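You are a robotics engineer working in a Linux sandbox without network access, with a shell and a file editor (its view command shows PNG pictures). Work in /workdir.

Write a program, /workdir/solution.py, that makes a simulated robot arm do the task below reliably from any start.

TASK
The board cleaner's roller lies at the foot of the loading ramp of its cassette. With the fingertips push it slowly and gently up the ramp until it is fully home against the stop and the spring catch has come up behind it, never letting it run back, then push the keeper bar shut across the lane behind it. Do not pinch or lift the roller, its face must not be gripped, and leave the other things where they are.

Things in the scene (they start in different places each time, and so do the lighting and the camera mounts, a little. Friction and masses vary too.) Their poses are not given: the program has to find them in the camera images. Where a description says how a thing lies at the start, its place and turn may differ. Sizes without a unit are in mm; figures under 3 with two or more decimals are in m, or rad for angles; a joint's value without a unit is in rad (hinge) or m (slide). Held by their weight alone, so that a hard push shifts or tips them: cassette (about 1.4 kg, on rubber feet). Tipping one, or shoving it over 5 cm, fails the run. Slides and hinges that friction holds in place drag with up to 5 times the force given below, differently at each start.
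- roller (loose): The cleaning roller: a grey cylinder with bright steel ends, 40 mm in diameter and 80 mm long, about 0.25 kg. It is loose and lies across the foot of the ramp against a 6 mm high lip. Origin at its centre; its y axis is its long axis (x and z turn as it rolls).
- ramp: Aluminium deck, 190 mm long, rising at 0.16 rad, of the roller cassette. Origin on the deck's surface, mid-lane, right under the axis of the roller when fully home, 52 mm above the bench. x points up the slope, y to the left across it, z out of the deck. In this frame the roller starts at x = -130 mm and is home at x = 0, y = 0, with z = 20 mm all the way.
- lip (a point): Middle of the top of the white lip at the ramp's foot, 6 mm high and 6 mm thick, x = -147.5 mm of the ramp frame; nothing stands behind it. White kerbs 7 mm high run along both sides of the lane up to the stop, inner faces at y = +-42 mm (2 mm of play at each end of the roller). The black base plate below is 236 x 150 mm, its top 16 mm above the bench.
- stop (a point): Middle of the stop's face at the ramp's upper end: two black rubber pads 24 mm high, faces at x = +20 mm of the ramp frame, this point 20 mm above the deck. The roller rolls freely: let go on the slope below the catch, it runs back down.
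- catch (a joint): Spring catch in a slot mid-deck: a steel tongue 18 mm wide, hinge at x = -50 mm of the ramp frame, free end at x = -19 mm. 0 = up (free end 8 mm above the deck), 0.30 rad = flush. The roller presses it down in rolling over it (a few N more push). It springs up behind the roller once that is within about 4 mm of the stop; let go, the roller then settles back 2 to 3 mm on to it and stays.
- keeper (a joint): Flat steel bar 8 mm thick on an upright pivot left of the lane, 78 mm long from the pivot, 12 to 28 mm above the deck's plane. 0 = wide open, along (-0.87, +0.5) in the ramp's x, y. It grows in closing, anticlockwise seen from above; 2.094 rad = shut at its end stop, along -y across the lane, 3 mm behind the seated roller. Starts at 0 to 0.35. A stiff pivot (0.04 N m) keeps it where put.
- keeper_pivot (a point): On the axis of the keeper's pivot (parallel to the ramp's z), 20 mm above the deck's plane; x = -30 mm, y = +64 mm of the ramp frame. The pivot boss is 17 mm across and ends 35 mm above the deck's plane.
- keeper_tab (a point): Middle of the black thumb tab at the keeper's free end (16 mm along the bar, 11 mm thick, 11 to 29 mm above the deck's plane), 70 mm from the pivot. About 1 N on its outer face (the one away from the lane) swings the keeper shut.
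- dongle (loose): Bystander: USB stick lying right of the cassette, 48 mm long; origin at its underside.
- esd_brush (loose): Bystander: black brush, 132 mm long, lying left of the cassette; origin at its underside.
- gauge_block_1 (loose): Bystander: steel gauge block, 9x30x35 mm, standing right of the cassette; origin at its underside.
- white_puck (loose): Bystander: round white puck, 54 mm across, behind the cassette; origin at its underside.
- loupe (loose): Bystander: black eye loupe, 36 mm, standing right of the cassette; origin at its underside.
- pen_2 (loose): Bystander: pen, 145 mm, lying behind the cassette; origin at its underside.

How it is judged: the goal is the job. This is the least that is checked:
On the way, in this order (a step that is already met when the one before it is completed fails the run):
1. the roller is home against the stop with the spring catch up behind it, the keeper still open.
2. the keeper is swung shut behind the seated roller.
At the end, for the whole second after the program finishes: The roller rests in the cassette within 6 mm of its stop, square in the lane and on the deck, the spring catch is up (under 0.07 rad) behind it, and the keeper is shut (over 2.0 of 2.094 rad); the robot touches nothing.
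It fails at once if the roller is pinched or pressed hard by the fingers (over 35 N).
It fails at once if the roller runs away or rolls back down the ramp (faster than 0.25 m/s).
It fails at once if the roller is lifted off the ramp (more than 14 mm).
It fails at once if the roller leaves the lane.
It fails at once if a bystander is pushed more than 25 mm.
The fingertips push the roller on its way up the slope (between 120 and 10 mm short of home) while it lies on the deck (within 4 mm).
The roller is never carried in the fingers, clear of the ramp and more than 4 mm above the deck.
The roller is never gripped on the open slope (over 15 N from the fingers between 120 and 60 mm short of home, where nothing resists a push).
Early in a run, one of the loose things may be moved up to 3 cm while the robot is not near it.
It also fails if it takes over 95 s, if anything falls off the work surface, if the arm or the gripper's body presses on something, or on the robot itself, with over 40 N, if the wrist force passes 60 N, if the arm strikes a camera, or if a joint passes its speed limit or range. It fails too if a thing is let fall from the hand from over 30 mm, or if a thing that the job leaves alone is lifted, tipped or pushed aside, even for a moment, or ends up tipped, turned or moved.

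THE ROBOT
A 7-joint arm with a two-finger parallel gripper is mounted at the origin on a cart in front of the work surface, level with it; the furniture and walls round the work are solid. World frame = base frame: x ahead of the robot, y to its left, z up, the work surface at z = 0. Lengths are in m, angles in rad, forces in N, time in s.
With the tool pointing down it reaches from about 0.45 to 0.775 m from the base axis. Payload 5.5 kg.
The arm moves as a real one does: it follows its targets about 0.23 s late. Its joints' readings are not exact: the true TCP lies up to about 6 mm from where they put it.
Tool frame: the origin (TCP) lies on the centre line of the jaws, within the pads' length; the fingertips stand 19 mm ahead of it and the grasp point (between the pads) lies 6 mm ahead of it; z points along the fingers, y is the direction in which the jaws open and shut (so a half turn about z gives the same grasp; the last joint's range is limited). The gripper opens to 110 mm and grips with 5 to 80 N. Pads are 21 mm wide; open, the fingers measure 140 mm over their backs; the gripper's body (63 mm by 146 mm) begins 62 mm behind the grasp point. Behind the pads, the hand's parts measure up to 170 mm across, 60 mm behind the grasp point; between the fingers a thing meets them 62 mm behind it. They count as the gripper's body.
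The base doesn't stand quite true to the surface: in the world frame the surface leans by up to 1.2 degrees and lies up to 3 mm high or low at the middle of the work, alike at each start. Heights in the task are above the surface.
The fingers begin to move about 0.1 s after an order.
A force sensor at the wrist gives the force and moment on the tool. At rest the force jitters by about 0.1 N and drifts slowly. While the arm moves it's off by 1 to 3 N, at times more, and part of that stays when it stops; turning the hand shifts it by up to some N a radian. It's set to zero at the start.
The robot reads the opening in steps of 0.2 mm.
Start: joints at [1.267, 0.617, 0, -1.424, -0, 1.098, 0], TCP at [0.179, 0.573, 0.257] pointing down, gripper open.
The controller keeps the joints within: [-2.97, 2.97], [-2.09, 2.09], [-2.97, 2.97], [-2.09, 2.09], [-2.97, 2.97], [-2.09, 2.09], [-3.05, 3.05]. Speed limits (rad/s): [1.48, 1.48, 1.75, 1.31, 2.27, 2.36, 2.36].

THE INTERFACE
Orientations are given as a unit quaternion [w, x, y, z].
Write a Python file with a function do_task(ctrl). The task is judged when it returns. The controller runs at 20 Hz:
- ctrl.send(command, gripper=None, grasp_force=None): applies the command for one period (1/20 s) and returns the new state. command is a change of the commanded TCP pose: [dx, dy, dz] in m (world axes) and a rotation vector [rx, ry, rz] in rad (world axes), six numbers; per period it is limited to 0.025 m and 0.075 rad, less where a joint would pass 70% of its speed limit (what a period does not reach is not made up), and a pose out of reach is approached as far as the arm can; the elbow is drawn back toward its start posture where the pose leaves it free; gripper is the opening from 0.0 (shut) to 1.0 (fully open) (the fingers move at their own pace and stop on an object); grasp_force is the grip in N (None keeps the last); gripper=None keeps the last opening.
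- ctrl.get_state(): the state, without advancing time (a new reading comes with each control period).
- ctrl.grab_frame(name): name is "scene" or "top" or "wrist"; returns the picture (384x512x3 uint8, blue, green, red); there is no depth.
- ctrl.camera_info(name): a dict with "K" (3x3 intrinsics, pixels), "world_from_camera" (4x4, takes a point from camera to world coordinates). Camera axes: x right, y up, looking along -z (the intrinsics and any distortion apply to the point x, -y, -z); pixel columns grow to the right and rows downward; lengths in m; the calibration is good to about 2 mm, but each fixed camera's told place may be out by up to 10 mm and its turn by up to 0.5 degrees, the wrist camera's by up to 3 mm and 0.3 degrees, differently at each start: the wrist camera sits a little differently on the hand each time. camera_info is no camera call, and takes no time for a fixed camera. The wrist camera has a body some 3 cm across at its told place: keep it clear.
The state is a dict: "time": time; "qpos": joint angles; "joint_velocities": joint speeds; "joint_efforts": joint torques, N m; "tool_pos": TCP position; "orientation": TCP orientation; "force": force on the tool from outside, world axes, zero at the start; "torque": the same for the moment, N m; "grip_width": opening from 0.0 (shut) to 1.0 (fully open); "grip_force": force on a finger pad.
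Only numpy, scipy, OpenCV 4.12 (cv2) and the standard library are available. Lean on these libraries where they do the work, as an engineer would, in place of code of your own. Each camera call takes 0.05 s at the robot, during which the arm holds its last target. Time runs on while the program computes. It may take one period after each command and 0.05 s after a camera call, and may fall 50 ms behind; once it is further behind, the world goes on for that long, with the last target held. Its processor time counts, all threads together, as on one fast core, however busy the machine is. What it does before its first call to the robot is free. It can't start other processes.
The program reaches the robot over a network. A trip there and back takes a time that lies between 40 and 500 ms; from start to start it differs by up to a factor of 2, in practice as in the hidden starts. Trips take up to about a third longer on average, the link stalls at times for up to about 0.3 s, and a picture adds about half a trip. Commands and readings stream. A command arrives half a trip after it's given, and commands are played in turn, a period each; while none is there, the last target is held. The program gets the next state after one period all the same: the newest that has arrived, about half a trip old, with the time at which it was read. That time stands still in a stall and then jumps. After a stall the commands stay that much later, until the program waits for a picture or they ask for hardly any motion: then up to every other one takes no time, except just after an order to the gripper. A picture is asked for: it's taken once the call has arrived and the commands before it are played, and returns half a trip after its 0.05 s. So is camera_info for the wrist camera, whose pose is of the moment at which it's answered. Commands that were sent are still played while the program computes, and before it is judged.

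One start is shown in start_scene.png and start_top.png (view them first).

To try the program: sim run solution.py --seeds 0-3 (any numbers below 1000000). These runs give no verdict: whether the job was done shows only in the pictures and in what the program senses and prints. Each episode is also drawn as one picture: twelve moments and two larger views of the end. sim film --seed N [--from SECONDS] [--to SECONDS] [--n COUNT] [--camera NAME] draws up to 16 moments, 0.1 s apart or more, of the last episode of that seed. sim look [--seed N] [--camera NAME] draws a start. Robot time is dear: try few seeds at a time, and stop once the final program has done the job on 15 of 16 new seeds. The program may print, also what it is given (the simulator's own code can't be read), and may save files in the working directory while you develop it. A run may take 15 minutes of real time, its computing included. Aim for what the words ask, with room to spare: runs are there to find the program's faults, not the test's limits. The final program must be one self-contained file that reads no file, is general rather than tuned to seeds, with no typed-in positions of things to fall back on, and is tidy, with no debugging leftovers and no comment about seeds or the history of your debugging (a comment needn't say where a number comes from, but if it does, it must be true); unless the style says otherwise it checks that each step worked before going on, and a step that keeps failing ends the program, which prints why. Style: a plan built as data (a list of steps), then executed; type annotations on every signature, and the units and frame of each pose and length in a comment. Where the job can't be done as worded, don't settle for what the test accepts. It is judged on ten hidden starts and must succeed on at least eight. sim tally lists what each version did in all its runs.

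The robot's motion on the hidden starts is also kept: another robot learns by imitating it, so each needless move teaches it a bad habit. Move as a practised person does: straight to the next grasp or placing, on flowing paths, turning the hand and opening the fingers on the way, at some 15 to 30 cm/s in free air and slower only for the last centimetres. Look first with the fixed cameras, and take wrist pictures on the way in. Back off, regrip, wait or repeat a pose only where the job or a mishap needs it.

View /workdir/start_scene.png

View /workdir/start_top.png

```bash
cd /workdir; ls -la; sim --help; sim run --help; sim look --help; sim film --help; python3 -V; nproc
```

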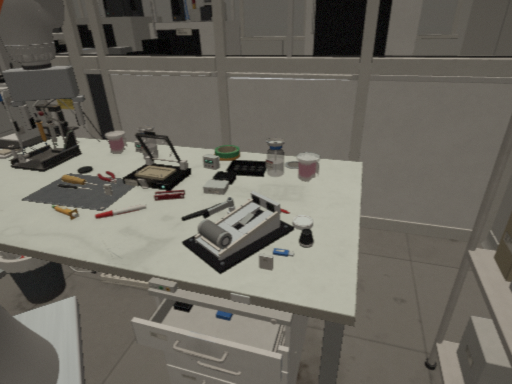

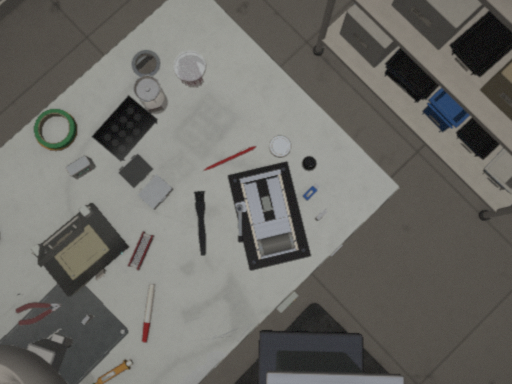

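```text
total 556
drwxr-xr-x  3 agent agent   4096 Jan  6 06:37 .
drwxr-xr-x 23 root  root    4096 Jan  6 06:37 ..
drwxr-xr-x  2 agent agent   4096 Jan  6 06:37 pics
-rw-r--r--  1 agent agent 264280 Jan  1  1970 start_scene.png
-rw-r--r--  1 agent agent 287687 Jan  1  1970 start_top.png
usage: sim [-h] {run,look,film,tally} ...

positional arguments:
  {run,look,film,tally}

options:
  -h, --help            show this help message and exit
usage: sim run [-h] [--seeds SEEDS] [--film] program

positional arguments:
  program

options:
  -h, --help     show this help message and exit
  --seeds SEEDS
  --film
usage: sim look [-h] [--seed SEED] [--camera CAMERA]

options:
  -h, --help       show this help message and exit
  --seed SEED
  --camera CAMERA
usage: sim film [-h] [--seed SEED] [--from START] [--to STOP] [--n N]
                [--camera CAMERA]

options:
  -h, --help       show this help message and exit
  --seed SEED
  --from START
  --to STOP
  --n N
  --camera CAMERA
Python 3.13.15
4
```

```bash
cd /workdir; python3 -c "
import cv2
a=cv2.imread('start_top.png');b=cv2.imread('start_scene.png')
print(a.shape)
cv2.imwrite('pics/z.png',cv2.hconcat([cv2.resize(a[140:290,195:345],None,fx=6,fy=6,interpolation=cv2.INTER_CUBIC),cv2.resize(b[160:310,170:320],None,fx=6,fy=6,interpolation=cv2.INTER_CUBIC)]))"; sim look --seed 1; sim look --seed 2 --camera wrist; ls pics; sim tally; python3 -c "import matplotlib"; pip list 2>/dev/null
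```

View /workdir/pics/z.png

```text
(384, 512, 3)
picture: /workdir/pics/look_1.png
picture: /workdir/pics/look_2.png
look_1.png
look_2.png
z.png
no runs yet
Traceback (most recent call last):
  File "<string>", line 1, in <module>
    import matplotlib
ModuleNotFoundError: No module named 'matplotlib'
```

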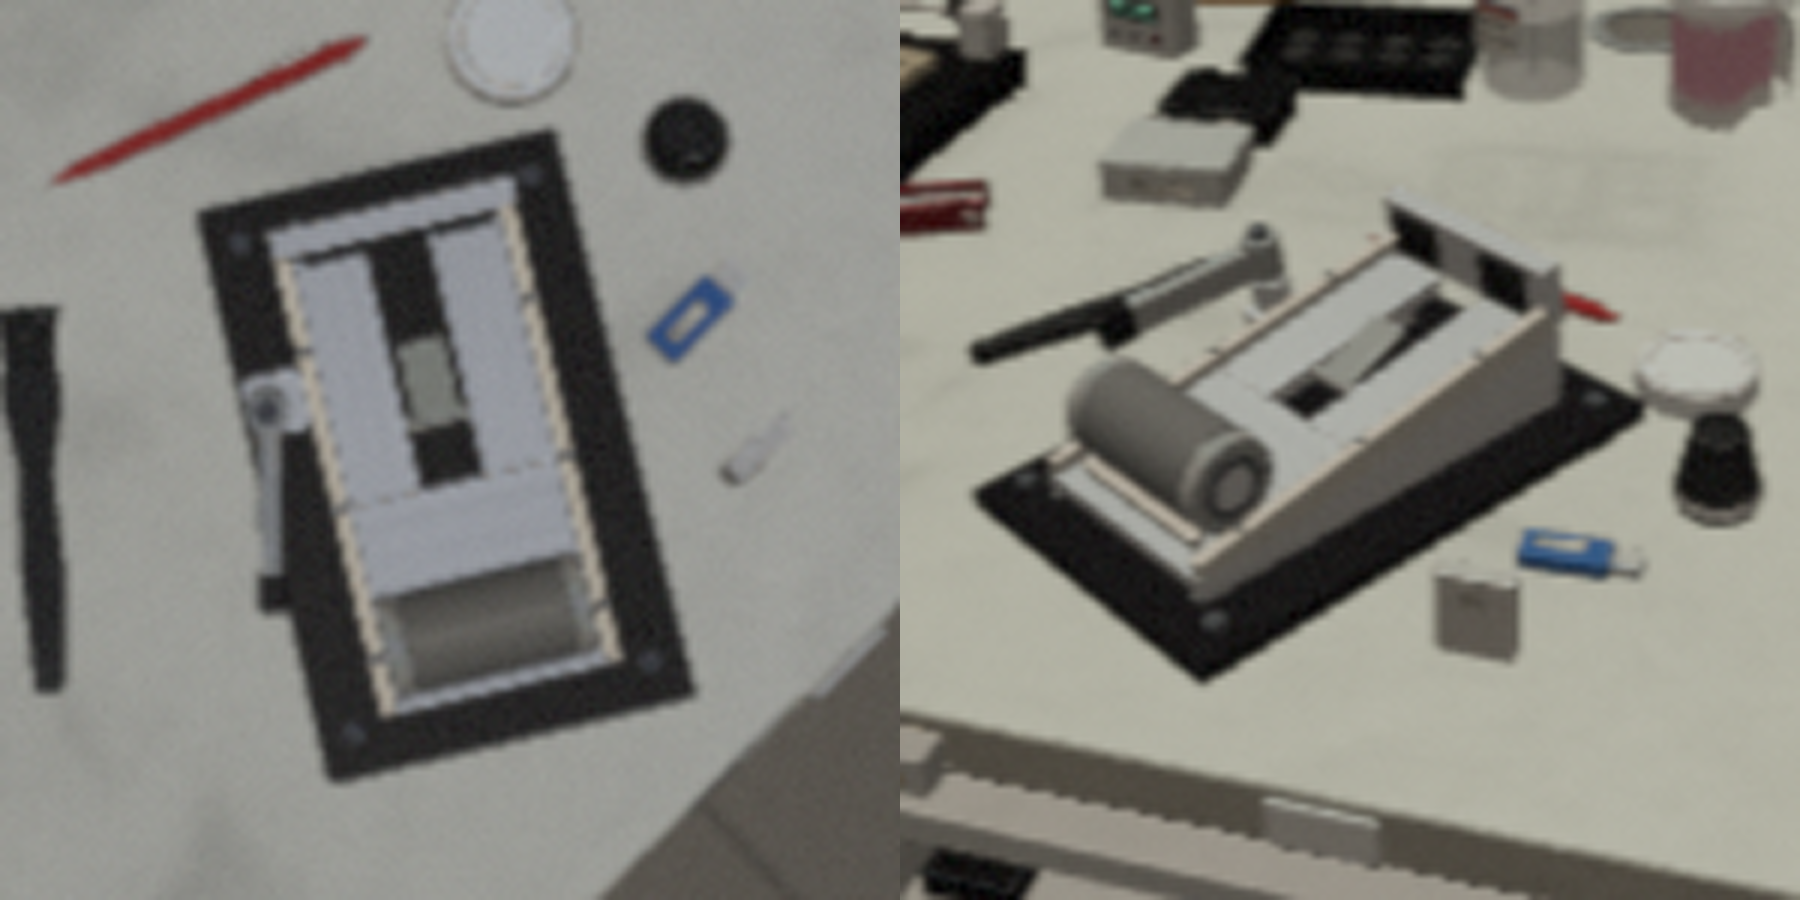

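View /workdir/pics/look_1.png

View /workdir/pics/look_2.png

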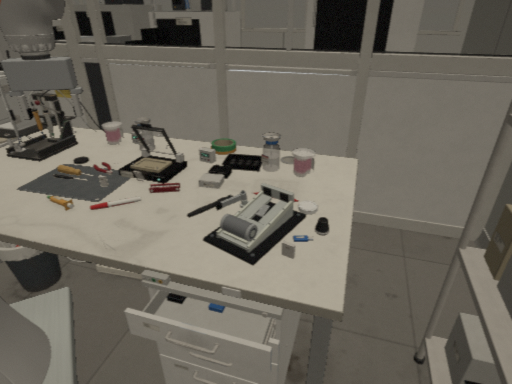

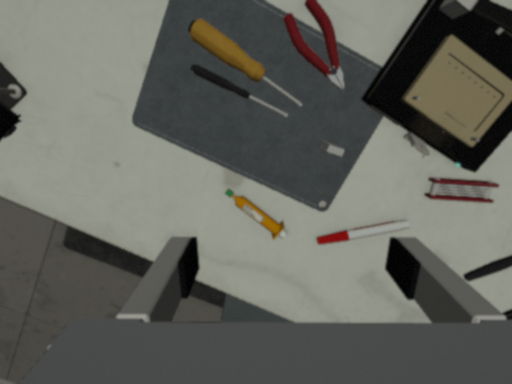

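```bash
cd /workdir; mkdir -p d; cat > grab.py <<'E'
import numpy as np, cv2, pickle, time, os
def do_task(ctrl):
    out={}
    s=ctrl.get_state(); out['s']=s
    for n in ['top','scene','wrist']:
        t=ctrl.get_state()['time']
        out[n]=ctrl.grab_frame(n); out[n+'_i']=ctrl.camera_info(n)
        print(n,t,ctrl.get_state()['time'])
    k=len([f for f in os.listdir('/workdir/d') if f.startswith('g')])
    pickle.dump(out,open(f'/workdir/d/g{k}_{int(out["top"].sum())%10000}.pkl','wb'))
    np.set_printoptions(precision=4,suppress=True)
    print(s)
    for n in ['top','scene','wrist']: print(n,out[n+'_i'])
E
sim run grab.py --seeds 0-5 | head -120; ls d pics
```

```text
seed 0: ran (2.98 s)
  peaks (forces smoothed over 0.04 s; joint_speed as a share of its limit): {'wrist_N': 0.04, 'joint_speed': 0.0}
  printed:
    top 0.0 0.3167
    scene 0.3167 0.8083
    wrist 0.8083 1.5417
    {'time': 0.0, 'qpos': array([ 1.267 ,  0.6173,  0.    , -1.4244, -0.    ,  1.0983,  0.    ]), 'joint_velocities': array([-0.0024, -0.001 , -0.002 ,  0.0001,  0.001 ,  0.004 ,  0.0003]), 'joint_efforts': array([  0.02  , -60.7711,  -0.5849,  24.6183,  -0.6394,   0.0068,
             0.0043]), 'tool_pos': array([0.1795, 0.5725, 0.2565]), 'orientation': array([ 0.0007, -0.592 ,  0.806 ,  0.0005]), 'force': array([0., 0., 0.]), 'torque': array([-0.0045, -0.0029, -0.0067]), 'grip_force': 0.0, 'grip_width': 1.0}
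    top {'K': array([[576.4156,   0.    , 256.0131],
           [  0.    , 576.4156, 185.2404],
           [  0.    ,   0.    ,   1.    ]]), 'world_from_camera': array([[-0.0002,  0.9885, -0.151 ,  0.3987],
           [-1.    , -0.0013, -0.0071,  0.2007],
           [-0.0072,  0.151 ,  0.9885,  1.3774],
           [ 0.    ,  0.    ,  0.    ,  1.    ]])}
    scene {'K': array([[329.7134,   0.    , 255.9881],
           [  0.    , 329.7134, 193.4794],
           [  0.    ,   0.    ,   1.    ]]), 'world_from_camera': array([[ 0.8866,  0.2448, -0.3924,  0.2408],
           [-0.4613,  0.4089, -0.7874, -0.4808],
           [-0.0323,  0.8792,  0.4754,  0.478 ],
           [ 0.    ,  0.    ,  0.    ,  1.    ]])}
    wrist {'K': array([[269.3195,   0.    , 262.607 ],
           [  0.    , 269.3195, 191.2224],
           [  0.    ,   0.    ,   1.    ]]), 'world_from_camera': array([[ 0.954 ,  0.2849,  0.0936,  0.1874],
           [-0.2999,  0.9065,  0.2972,  0.6543],
           [-0.0002, -0.3116,  0.9502,  0.374 ],
           [ 0.    ,  0.    ,  0.    ,  1.    ]])}
seed 1: ran (3.24 s)
  peaks (forces smoothed over 0.04 s; joint_speed as a share of its limit): {'wrist_N': 0.04, 'joint_speed': 0.0}
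  printed:
    top 0.0 0.3667
    scene 0.3667 0.8833
    wrist 0.8833 1.7917
    {'time': 0.0, 'qpos': array([ 1.267 ,  0.6173,  0.    , -1.4244,  0.    ,  1.0983, -0.    ]), 'joint_velocities': array([-0.0021, -0.0001,  0.0025,  0.0022,  0.0013,  0.0021,  0.001 ]), 'joint_efforts': array([  0.0207, -60.7664,  -0.5826,  24.624 ,  -0.6352,   0.0086,
             0.0042]), 'tool_pos': array([0.1795, 0.5725, 0.2565]), 'orientation': array([ 0.0006, -0.592 ,  0.806 ,  0.0005]), 'force': array([0., 0., 0.]), 'torque': array([ 0.0066, -0.0151,  0.0045]), 'grip_force': 0.0, 'grip_width': 1.0}
    top {'K': array([[576.4156,   0.    , 256.0131],
           [  0.    , 576.4156, 185.2404],
           [  0.    ,   0.    ,   1.    ]]), 'world_from_camera': array([[-0.019 ,  0.9917, -0.127 ,  0.3935],
           [-0.9998, -0.0198, -0.0049,  0.1916],
           [-0.0074,  0.1269,  0.9919,  1.3697],
           [ 0.    ,  0.    ,  0.    ,  1.    ]])}
    scene {'K': array([[329.7134,   0.    , 255.9881],
           [  0.    , 329.7134, 193.4794],
           [  0.    ,   0.    ,   1.    ]]), 'world_from_camera': array([[ 0.8849,  0.2248, -0.408 ,  0.2587],
           [-0.4658,  0.4199, -0.7789, -0.4612],
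           [-0.0038,  0.8793,  0.4763,  0.4771],
           [ 0.    ,  0.    ,  0.    ,  1.    ]])}
    wrist {'K': array([[269.3195,   0.    , 262.607 ],
           [  0.    , 269.3195, 191.2224],
           [  0.    ,   0.    ,   1.    ]]), 'world_from_camera': array([[ 0.954 ,  0.2849,  0.0936,  0.1874],
           [-0.2999,  0.9065,  0.2972,  0.6543],
           [-0.0002, -0.3116,  0.9502,  0.374 ],
           [ 0.    ,  0.    ,  0.    ,  1.    ]])}
seed 2: ran (3.37 s)
  peaks (forces smoothed over 0.04 s; joint_speed as a share of its limit): {'wrist_N': 0.04, 'joint_speed': 0.0}
  printed:
    top 0.0 0.3667
    scene 0.3667 0.9083
    wrist 0.9083 1.825
    {'time': 0.0, 'qpos': array([ 1.267 ,  0.6173,  0.    , -1.4244, -0.    ,  1.0983,  0.    ]), 'joint_velocities': array([ 0.0015,  0.0009,  0.0014, -0.0016,  0.001 ,  0.0009,  0.0003]), 'joint_efforts': array([  0.02  , -60.7707,  -0.5897,  24.6183,  -0.6381,   0.0071,
            -0.0008]), 'tool_pos': array([0.1795, 0.5725, 0.2565]), 'orientation': array([ 0.0006, -0.592 ,  0.8059,  0.0005]), 'force': array([0., 0., 0.]), 'torque': array([ 0.0017,  0.0087, -0.0047]), 'grip_force': 0.0, 'grip_width': 1.0}
    top {'K': array([[576.4156,   0.    , 256.0131],
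           [  0.    , 576.4156, 185.2404],
           [  0.    ,   0.    ,   1.    ]]), 'world_from_camera': array([[-0.0298,  0.9884, -0.149 ,  0.3832],
           [-0.9994, -0.032 , -0.0126,  0.1818],
           [-0.0172,  0.1485,  0.9888,  1.4029],
           [ 0.    ,  0.    ,  0.    ,  1.    ]])}
    scene {'K': array([[329.7134,   0.    , 255.9881],
           [  0.    , 329.7134, 193.4794],
           [  0.    ,   0.    ,   1.    ]]), 'world_from_camera': array([[ 0.8895,  0.2202, -0.4005,  0.2348],
           [-0.457 ,  0.4322, -0.7774, -0.4779],
           [ 0.0019,  0.8745,  0.4851,  0.4826],
           [ 0.    ,  0.    ,  0.    ,  1.    ]])}
    wrist {'K': array([[269.3195,   0.    , 262.607 ],
           [  0.    , 269.3195, 191.2224],
           [  0.    ,   0.    ,   1.    ]]), 'world_from_camera': array([[ 0.954 ,  0.2849,  0.0936,  0.1873],
           [-0.2999,  0.9065,  0.2972,  0.6543],
           [-0.0002, -0.3116,  0.9502,  0.374 ],
           [ 0.    ,  0.    ,  0.    ,  1.    ]])}
seed 3: ran (3.25 s)
  peaks (forces smoothed over 0.04 s; joint_speed as a share of its limit): {'wrist_N': 0.04, 'joint_speed': 0.0}
  printed:
    top 0.0 0.3833
    scene 0.3833 0.8917
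    wrist 0.8917 1.8
    {'time': 0.0, 'qpos': array([ 1.267 ,  0.6173, -0.    , -1.4244,  0.    ,  1.0983,  0.    ]), 'joint_velocities': array([ 0.0002,  0.0014, -0.0005, -0.0011, -0.0002, -0.0011, -0.    ]), 'joint_efforts': array([  0.0248, -60.7687,  -0.5872,  24.614 ,  -0.6382,   0.0098,
             0.0052]), 'tool_pos': array([0.1795, 0.5725, 0.2565]), 'orientation': array([ 0.0006, -0.592 ,  0.806 ,  0.0005]), 'force': array([0., 0., 0.]), 'torque': array([-0.0044, -0.0061, -0.0094]), 'grip_force': 0.0, 'grip_width': 1.0}
    top {'K': array([[576.4156,   0.    , 256.0131],
           [  0.    , 576.4156, 185.2404],
           [  0.    ,   0.    ,   1.    ]]), 'world_from_camera': array([[-0.0122,  0.9909, -0.1342,  0.398 ],
           [-0.9999, -0.0136, -0.0093,  0.1817],
           [-0.0111,  0.134 ,  0.9909,  1.397 ],
           [ 0.    ,  0.    ,  0.    ,  1.    ]])}
    scene {'K': array([[329.7134,   0.    , 255.9881],
           [  0.    , 329.7134, 193.4794],
           [  0.    ,   0.    ,   1.    ]]), 'world_from_camera': array([[ 0.9031,  0.1855, -0.3873,  0.2457],
           [-0.4288,  0.4395, -0.7893, -0.4654],
           [ 0.0238,  0.8789,  0.4765,  0.4873],
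           [ 0.    ,  0.    ,  0.    ,  1.    ]])}
    wrist {'K': array([[269.3195,   0.    , 262.607 ],
           [  0.    , 269.3195, 191.2224],
           [  0.    ,   0.    ,   1.    ]]), 'world_from_camera': array([[ 0.954 ,  0.2849,  0.0936,  0.1874],
           [-0.2999,  0.9065,  0.2972,  0.6543],
           [-0.0002, -0.3116,  0.9502,  0.374 ],
           [ 0.    ,  0.    ,  0.    ,  1.    ]])}
seed 4: ran (3.28 s)
  peaks (forces smoothed over 0.04 s; joint_speed as a share of its limit): {'wrist_N': 0.04, 'joint_speed': 0.0}
  printed:
    top 0.0 0.3417
    scene 0.3417 0.9833
    wrist 0.9833 1.825
    {'time': 0.0, 'qpos': array([ 1.267 ,  0.6173,  0.    , -1.4244,  0.    ,  1.0983, -0.    ]), 'joint_velocities': array([-0.0007, -0.001 , -0.0012,  0.0007,  0.0007, -0.0002, -0.    ]), 'joint_efforts': array([  0.0217, -60.7745,  -0.5889,  24.6191,  -0.6404,   0.0133,
            -0.0019]), 'tool_pos': array([0.1795, 0.5725, 0.2565]), 'orientation': array([ 0.0006, -0.592 ,  0.8059,  0.0005]), 'force': array([0., 0., 0.]), 'torque': array([ 0.0174, -0.0125,  0.0187]), 'grip_force': 0.0, 'grip_width': 1.0}
    top {'K': array([[576.4156,   0.    , 256.0131],
           [  0.    , 576.4156, 185.2404],
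           [  0.    ,   0.    ,   1.    ]]), 'world_from_camera': array([[-0.0348,  0.9874, -0.1541,  0.3963],
           [-0.9994, -0.0354, -0.0012,  0.1902],
           [-0.0066,  0.154 ,  0.9881,  1.3645],
           [ 0.    ,  0.    ,  0.    ,  1.    ]])}
    scene {'K': array([[329.7134,   0.    , 255.9881],
           [  0.    , 329.7134, 193.4794],
d:
g0_4313.pkl
g1_7561.pkl
g2_4867.pkl
g3_7359.pkl
g4_5826.pkl
g5_837.pkl

pics:
look_1.png
look_2.png
z.png
```

```bash
cd /workdir; cat > v.py <<'E'
import pickle,glob,cv2,numpy as np
fs=sorted(glob.glob('d/g*.pkl'))
D=[pickle.load(open(f,'rb')) for f in fs]
cv2.imwrite('pics/z.png',cv2.vconcat([cv2.hconcat([d['top'] for d in D[:3]]),cv2.hconcat([d['top'] for d in D[3:6]]),cv2.hconcat([d['scene'] for d in D[:3]]),cv2.hconcat([d['scene'] for d in D[3:6]])]))
from scipy.spatial.transform import Rotation as R
np.set_printoptions(precision=4,suppress=True)
for d in D:
    s=d['s'];T=np.eye(4);T[:3,:3]=R.from_quat(s['orientation'],scalar_first=True).as_matrix();T[:3,3]=s['tool_pos']
    print(np.linalg.inv(T)@d['wrist_i']['world_from_camera']); print(d['wrist_i'].keys(), d['top_i'].keys())
print(T)
E
python3 v.py
```

View /workdir/pics/z.png

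```text
[[ 0.0008 -0.9497 -0.313  -0.0806]
 [-1.     -0.0007 -0.0004  0.0169]
 [ 0.0002  0.313  -0.9497 -0.1174]
 [ 0.      0.      0.      1.    ]]
dict_keys(['K', 'world_from_camera']) dict_keys(['K', 'world_from_camera'])
[[ 0.0008 -0.9497 -0.313  -0.0806]
 [-1.     -0.0007 -0.0005  0.0169]
 [ 0.0002  0.313  -0.9497 -0.1174]
 [ 0.      0.      0.      1.    ]]
dict_keys(['K', 'world_from_camera']) dict_keys(['K', 'world_from_camera'])
[[ 0.0007 -0.9497 -0.3131 -0.0806]
 [-1.     -0.0006 -0.0004  0.0169]
 [ 0.0002  0.3131 -0.9497 -0.1173]
 [ 0.      0.      0.      1.    ]]
dict_keys(['K', 'world_from_camera']) dict_keys(['K', 'world_from_camera'])
[[ 0.0007 -0.9497 -0.3131 -0.0806]
 [-1.     -0.0006 -0.0004  0.0169]
 [ 0.0002  0.3131 -0.9497 -0.1174]
 [ 0.      0.      0.      1.    ]]
dict_keys(['K', 'world_from_camera']) dict_keys(['K', 'world_from_camera'])
[[ 0.0008 -0.9497 -0.3131 -0.0806]
 [-1.     -0.0007 -0.0004  0.0169]
 [ 0.0002  0.3131 -0.9497 -0.1174]
 [ 0.      0.      0.      1.    ]]
dict_keys(['K', 'world_from_camera']) dict_keys(['K', 'world_from_camera'])
[[ 0.0008 -0.9497 -0.3131 -0.0806]
 [-1.     -0.0007 -0.0004  0.0169]
 [ 0.0002  0.3131 -0.9497 -0.1174]
 [ 0.      0.      0.      1.    ]]
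dict_keys(['K', 'world_from_camera']) dict_keys(['K', 'world_from_camera'])
[[-0.2991 -0.9542  0.0005  0.1795]
 [-0.9542  0.2991  0.0015  0.5725]
 [-0.0016  0.     -1.      0.2565]
 [ 0.      0.      0.      1.    ]]
```

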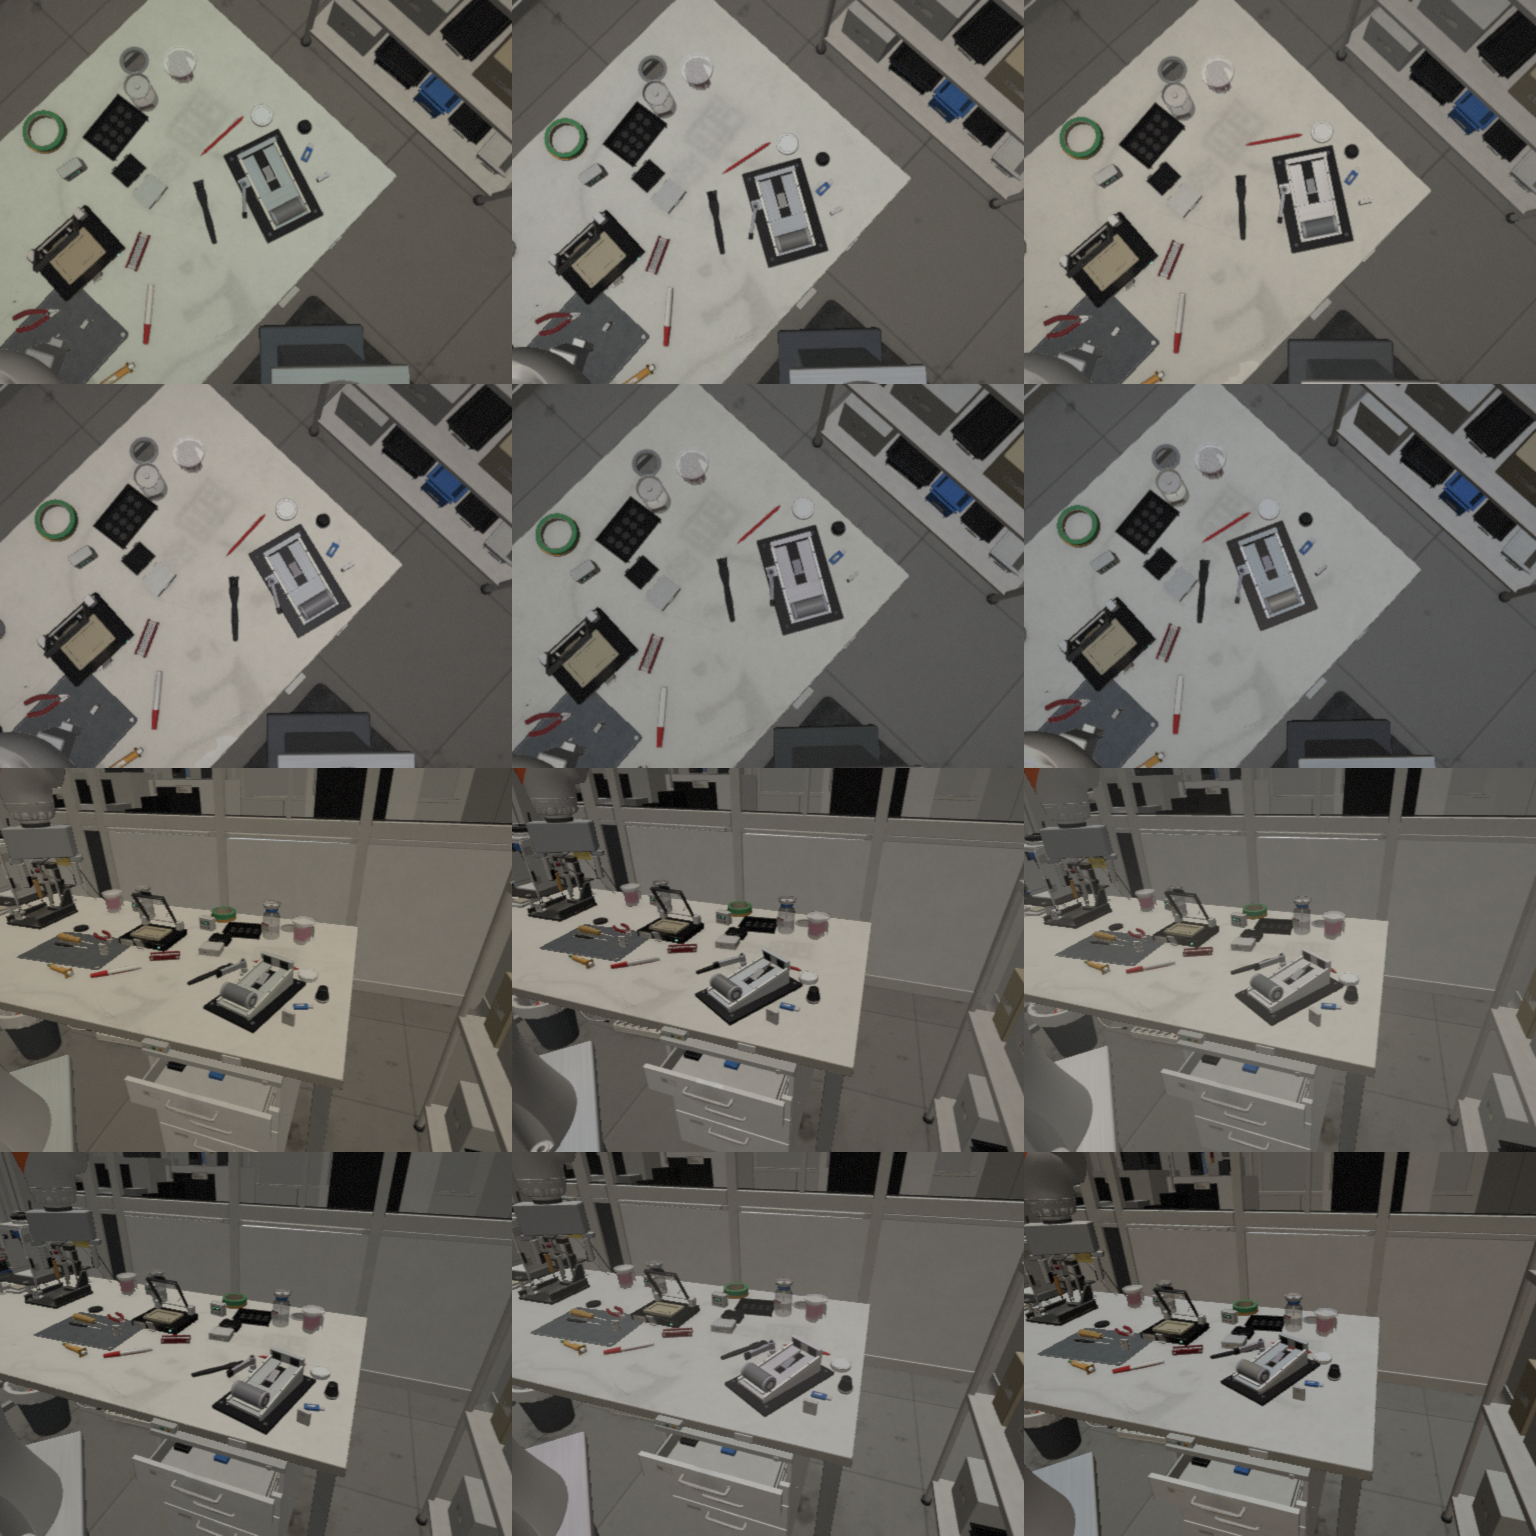

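```bash
cd /workdir; cat > co.py <<'E'
import numpy as np, cv2
def project(info,P):
    T=np.linalg.inv(info['world_from_camera']); c=(P@T[:3,:3].T+T[:3,3])*[1,-1,-1]
    u=c@info['K'].T; return u[...,:2]/u[...,2:]
def coarse(img,info):
    res=0.002; xs=np.arange(0.25,0.95,res); ys=np.arange(-0.35,0.55,res)
    X,Y=np.meshgrid(xs,ys); uv=project(info,np.stack([X,Y,np.full_like(X,0.016)],-1)).astype(np.float32)
    g=cv2.remap(cv2.cvtColor(img,cv2.COLOR_BGR2GRAY),uv,None,cv2.INTER_LINEAR).astype(np.float32)
    best=[]
    n=75; a,b=np.meshgrid(np.arange(-n,n+1)*res,np.arange(-n,n+1)*res)
    for yaw in np.radians(np.arange(-180,180,3)):
        x=a*np.cos(yaw)+b*np.sin(yaw); y=-a*np.sin(yaw)+b*np.cos(yaw)
        t=np.zeros_like(x,np.float32)
        box=lambda x0,x1,h:(x>x0)&(x<x1)&(abs(y)<h)
        t[box(-.130,.130,.087)]=1; t[box(-.118,.118,.075)]=-1; t[box(-.095,.1,.048)]=1; t[box(-.085,-.045,.04)]=0; t[box(0,.085,.012)]=-.5
        m=box(-.13,.13,.087); t[m]-=t[m].mean()
        r=cv2.matchTemplate(g,t,cv2.TM_CCORR)/np.abs(t).sum()
        _,v,_,l=cv2.minMaxLoc(r); best.append((v,xs[l[0]+n],ys[l[1]+n],yaw))
    best.sort(reverse=True)
    return best
if __name__=='__main__':
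    import pickle,glob
    ims=[]
    for f in sorted(glob.glob('d/g*.pkl')):
        d=pickle.load(open(f,'rb')); b=coarse(d['top'],d['top_i']); v,x,y,yaw=b[0]
        print(np.round([v,x,y,np.degrees(yaw),np.hypot(x,y),np.degrees(np.arctan2(y,x))],3),[round(k[0],1) for k in b if abs(k[3]-yaw)>.5][0])
        a,b=np.meshgrid(np.arange(-.15,.15,.0005),np.arange(.12,-.12,-.0005))
        P=np.stack([x+a*np.cos(yaw)-b*np.sin(yaw),y+a*np.sin(yaw)+b*np.cos(yaw),0*a+.016],-1)
        ims.append(cv2.remap(d['top'],project(d['top_i'],P).astype(np.float32),None,cv2.INTER_CUBIC))
    cv2.imwrite('pics/z.png',cv2.vconcat([cv2.hconcat(ims[:3]),cv2.hconcat(ims[3:6])]))
E
python3 co.py
```

View /workdir/pics/z.png

```text
[42.136  0.568  0.158 27.     0.59  15.545] 37.4
[43.846  0.526  0.162 15.     0.55  17.118] 39.5
[46.957  0.576  0.134 12.     0.591 13.096] 39.7
[37.504  0.558  0.09  30.     0.565  9.162] 32.9
[37.861  0.582  0.118 12.     0.594 11.461] 32.3
[33.427  0.584  0.216 21.     0.623 20.298] 29.0
```

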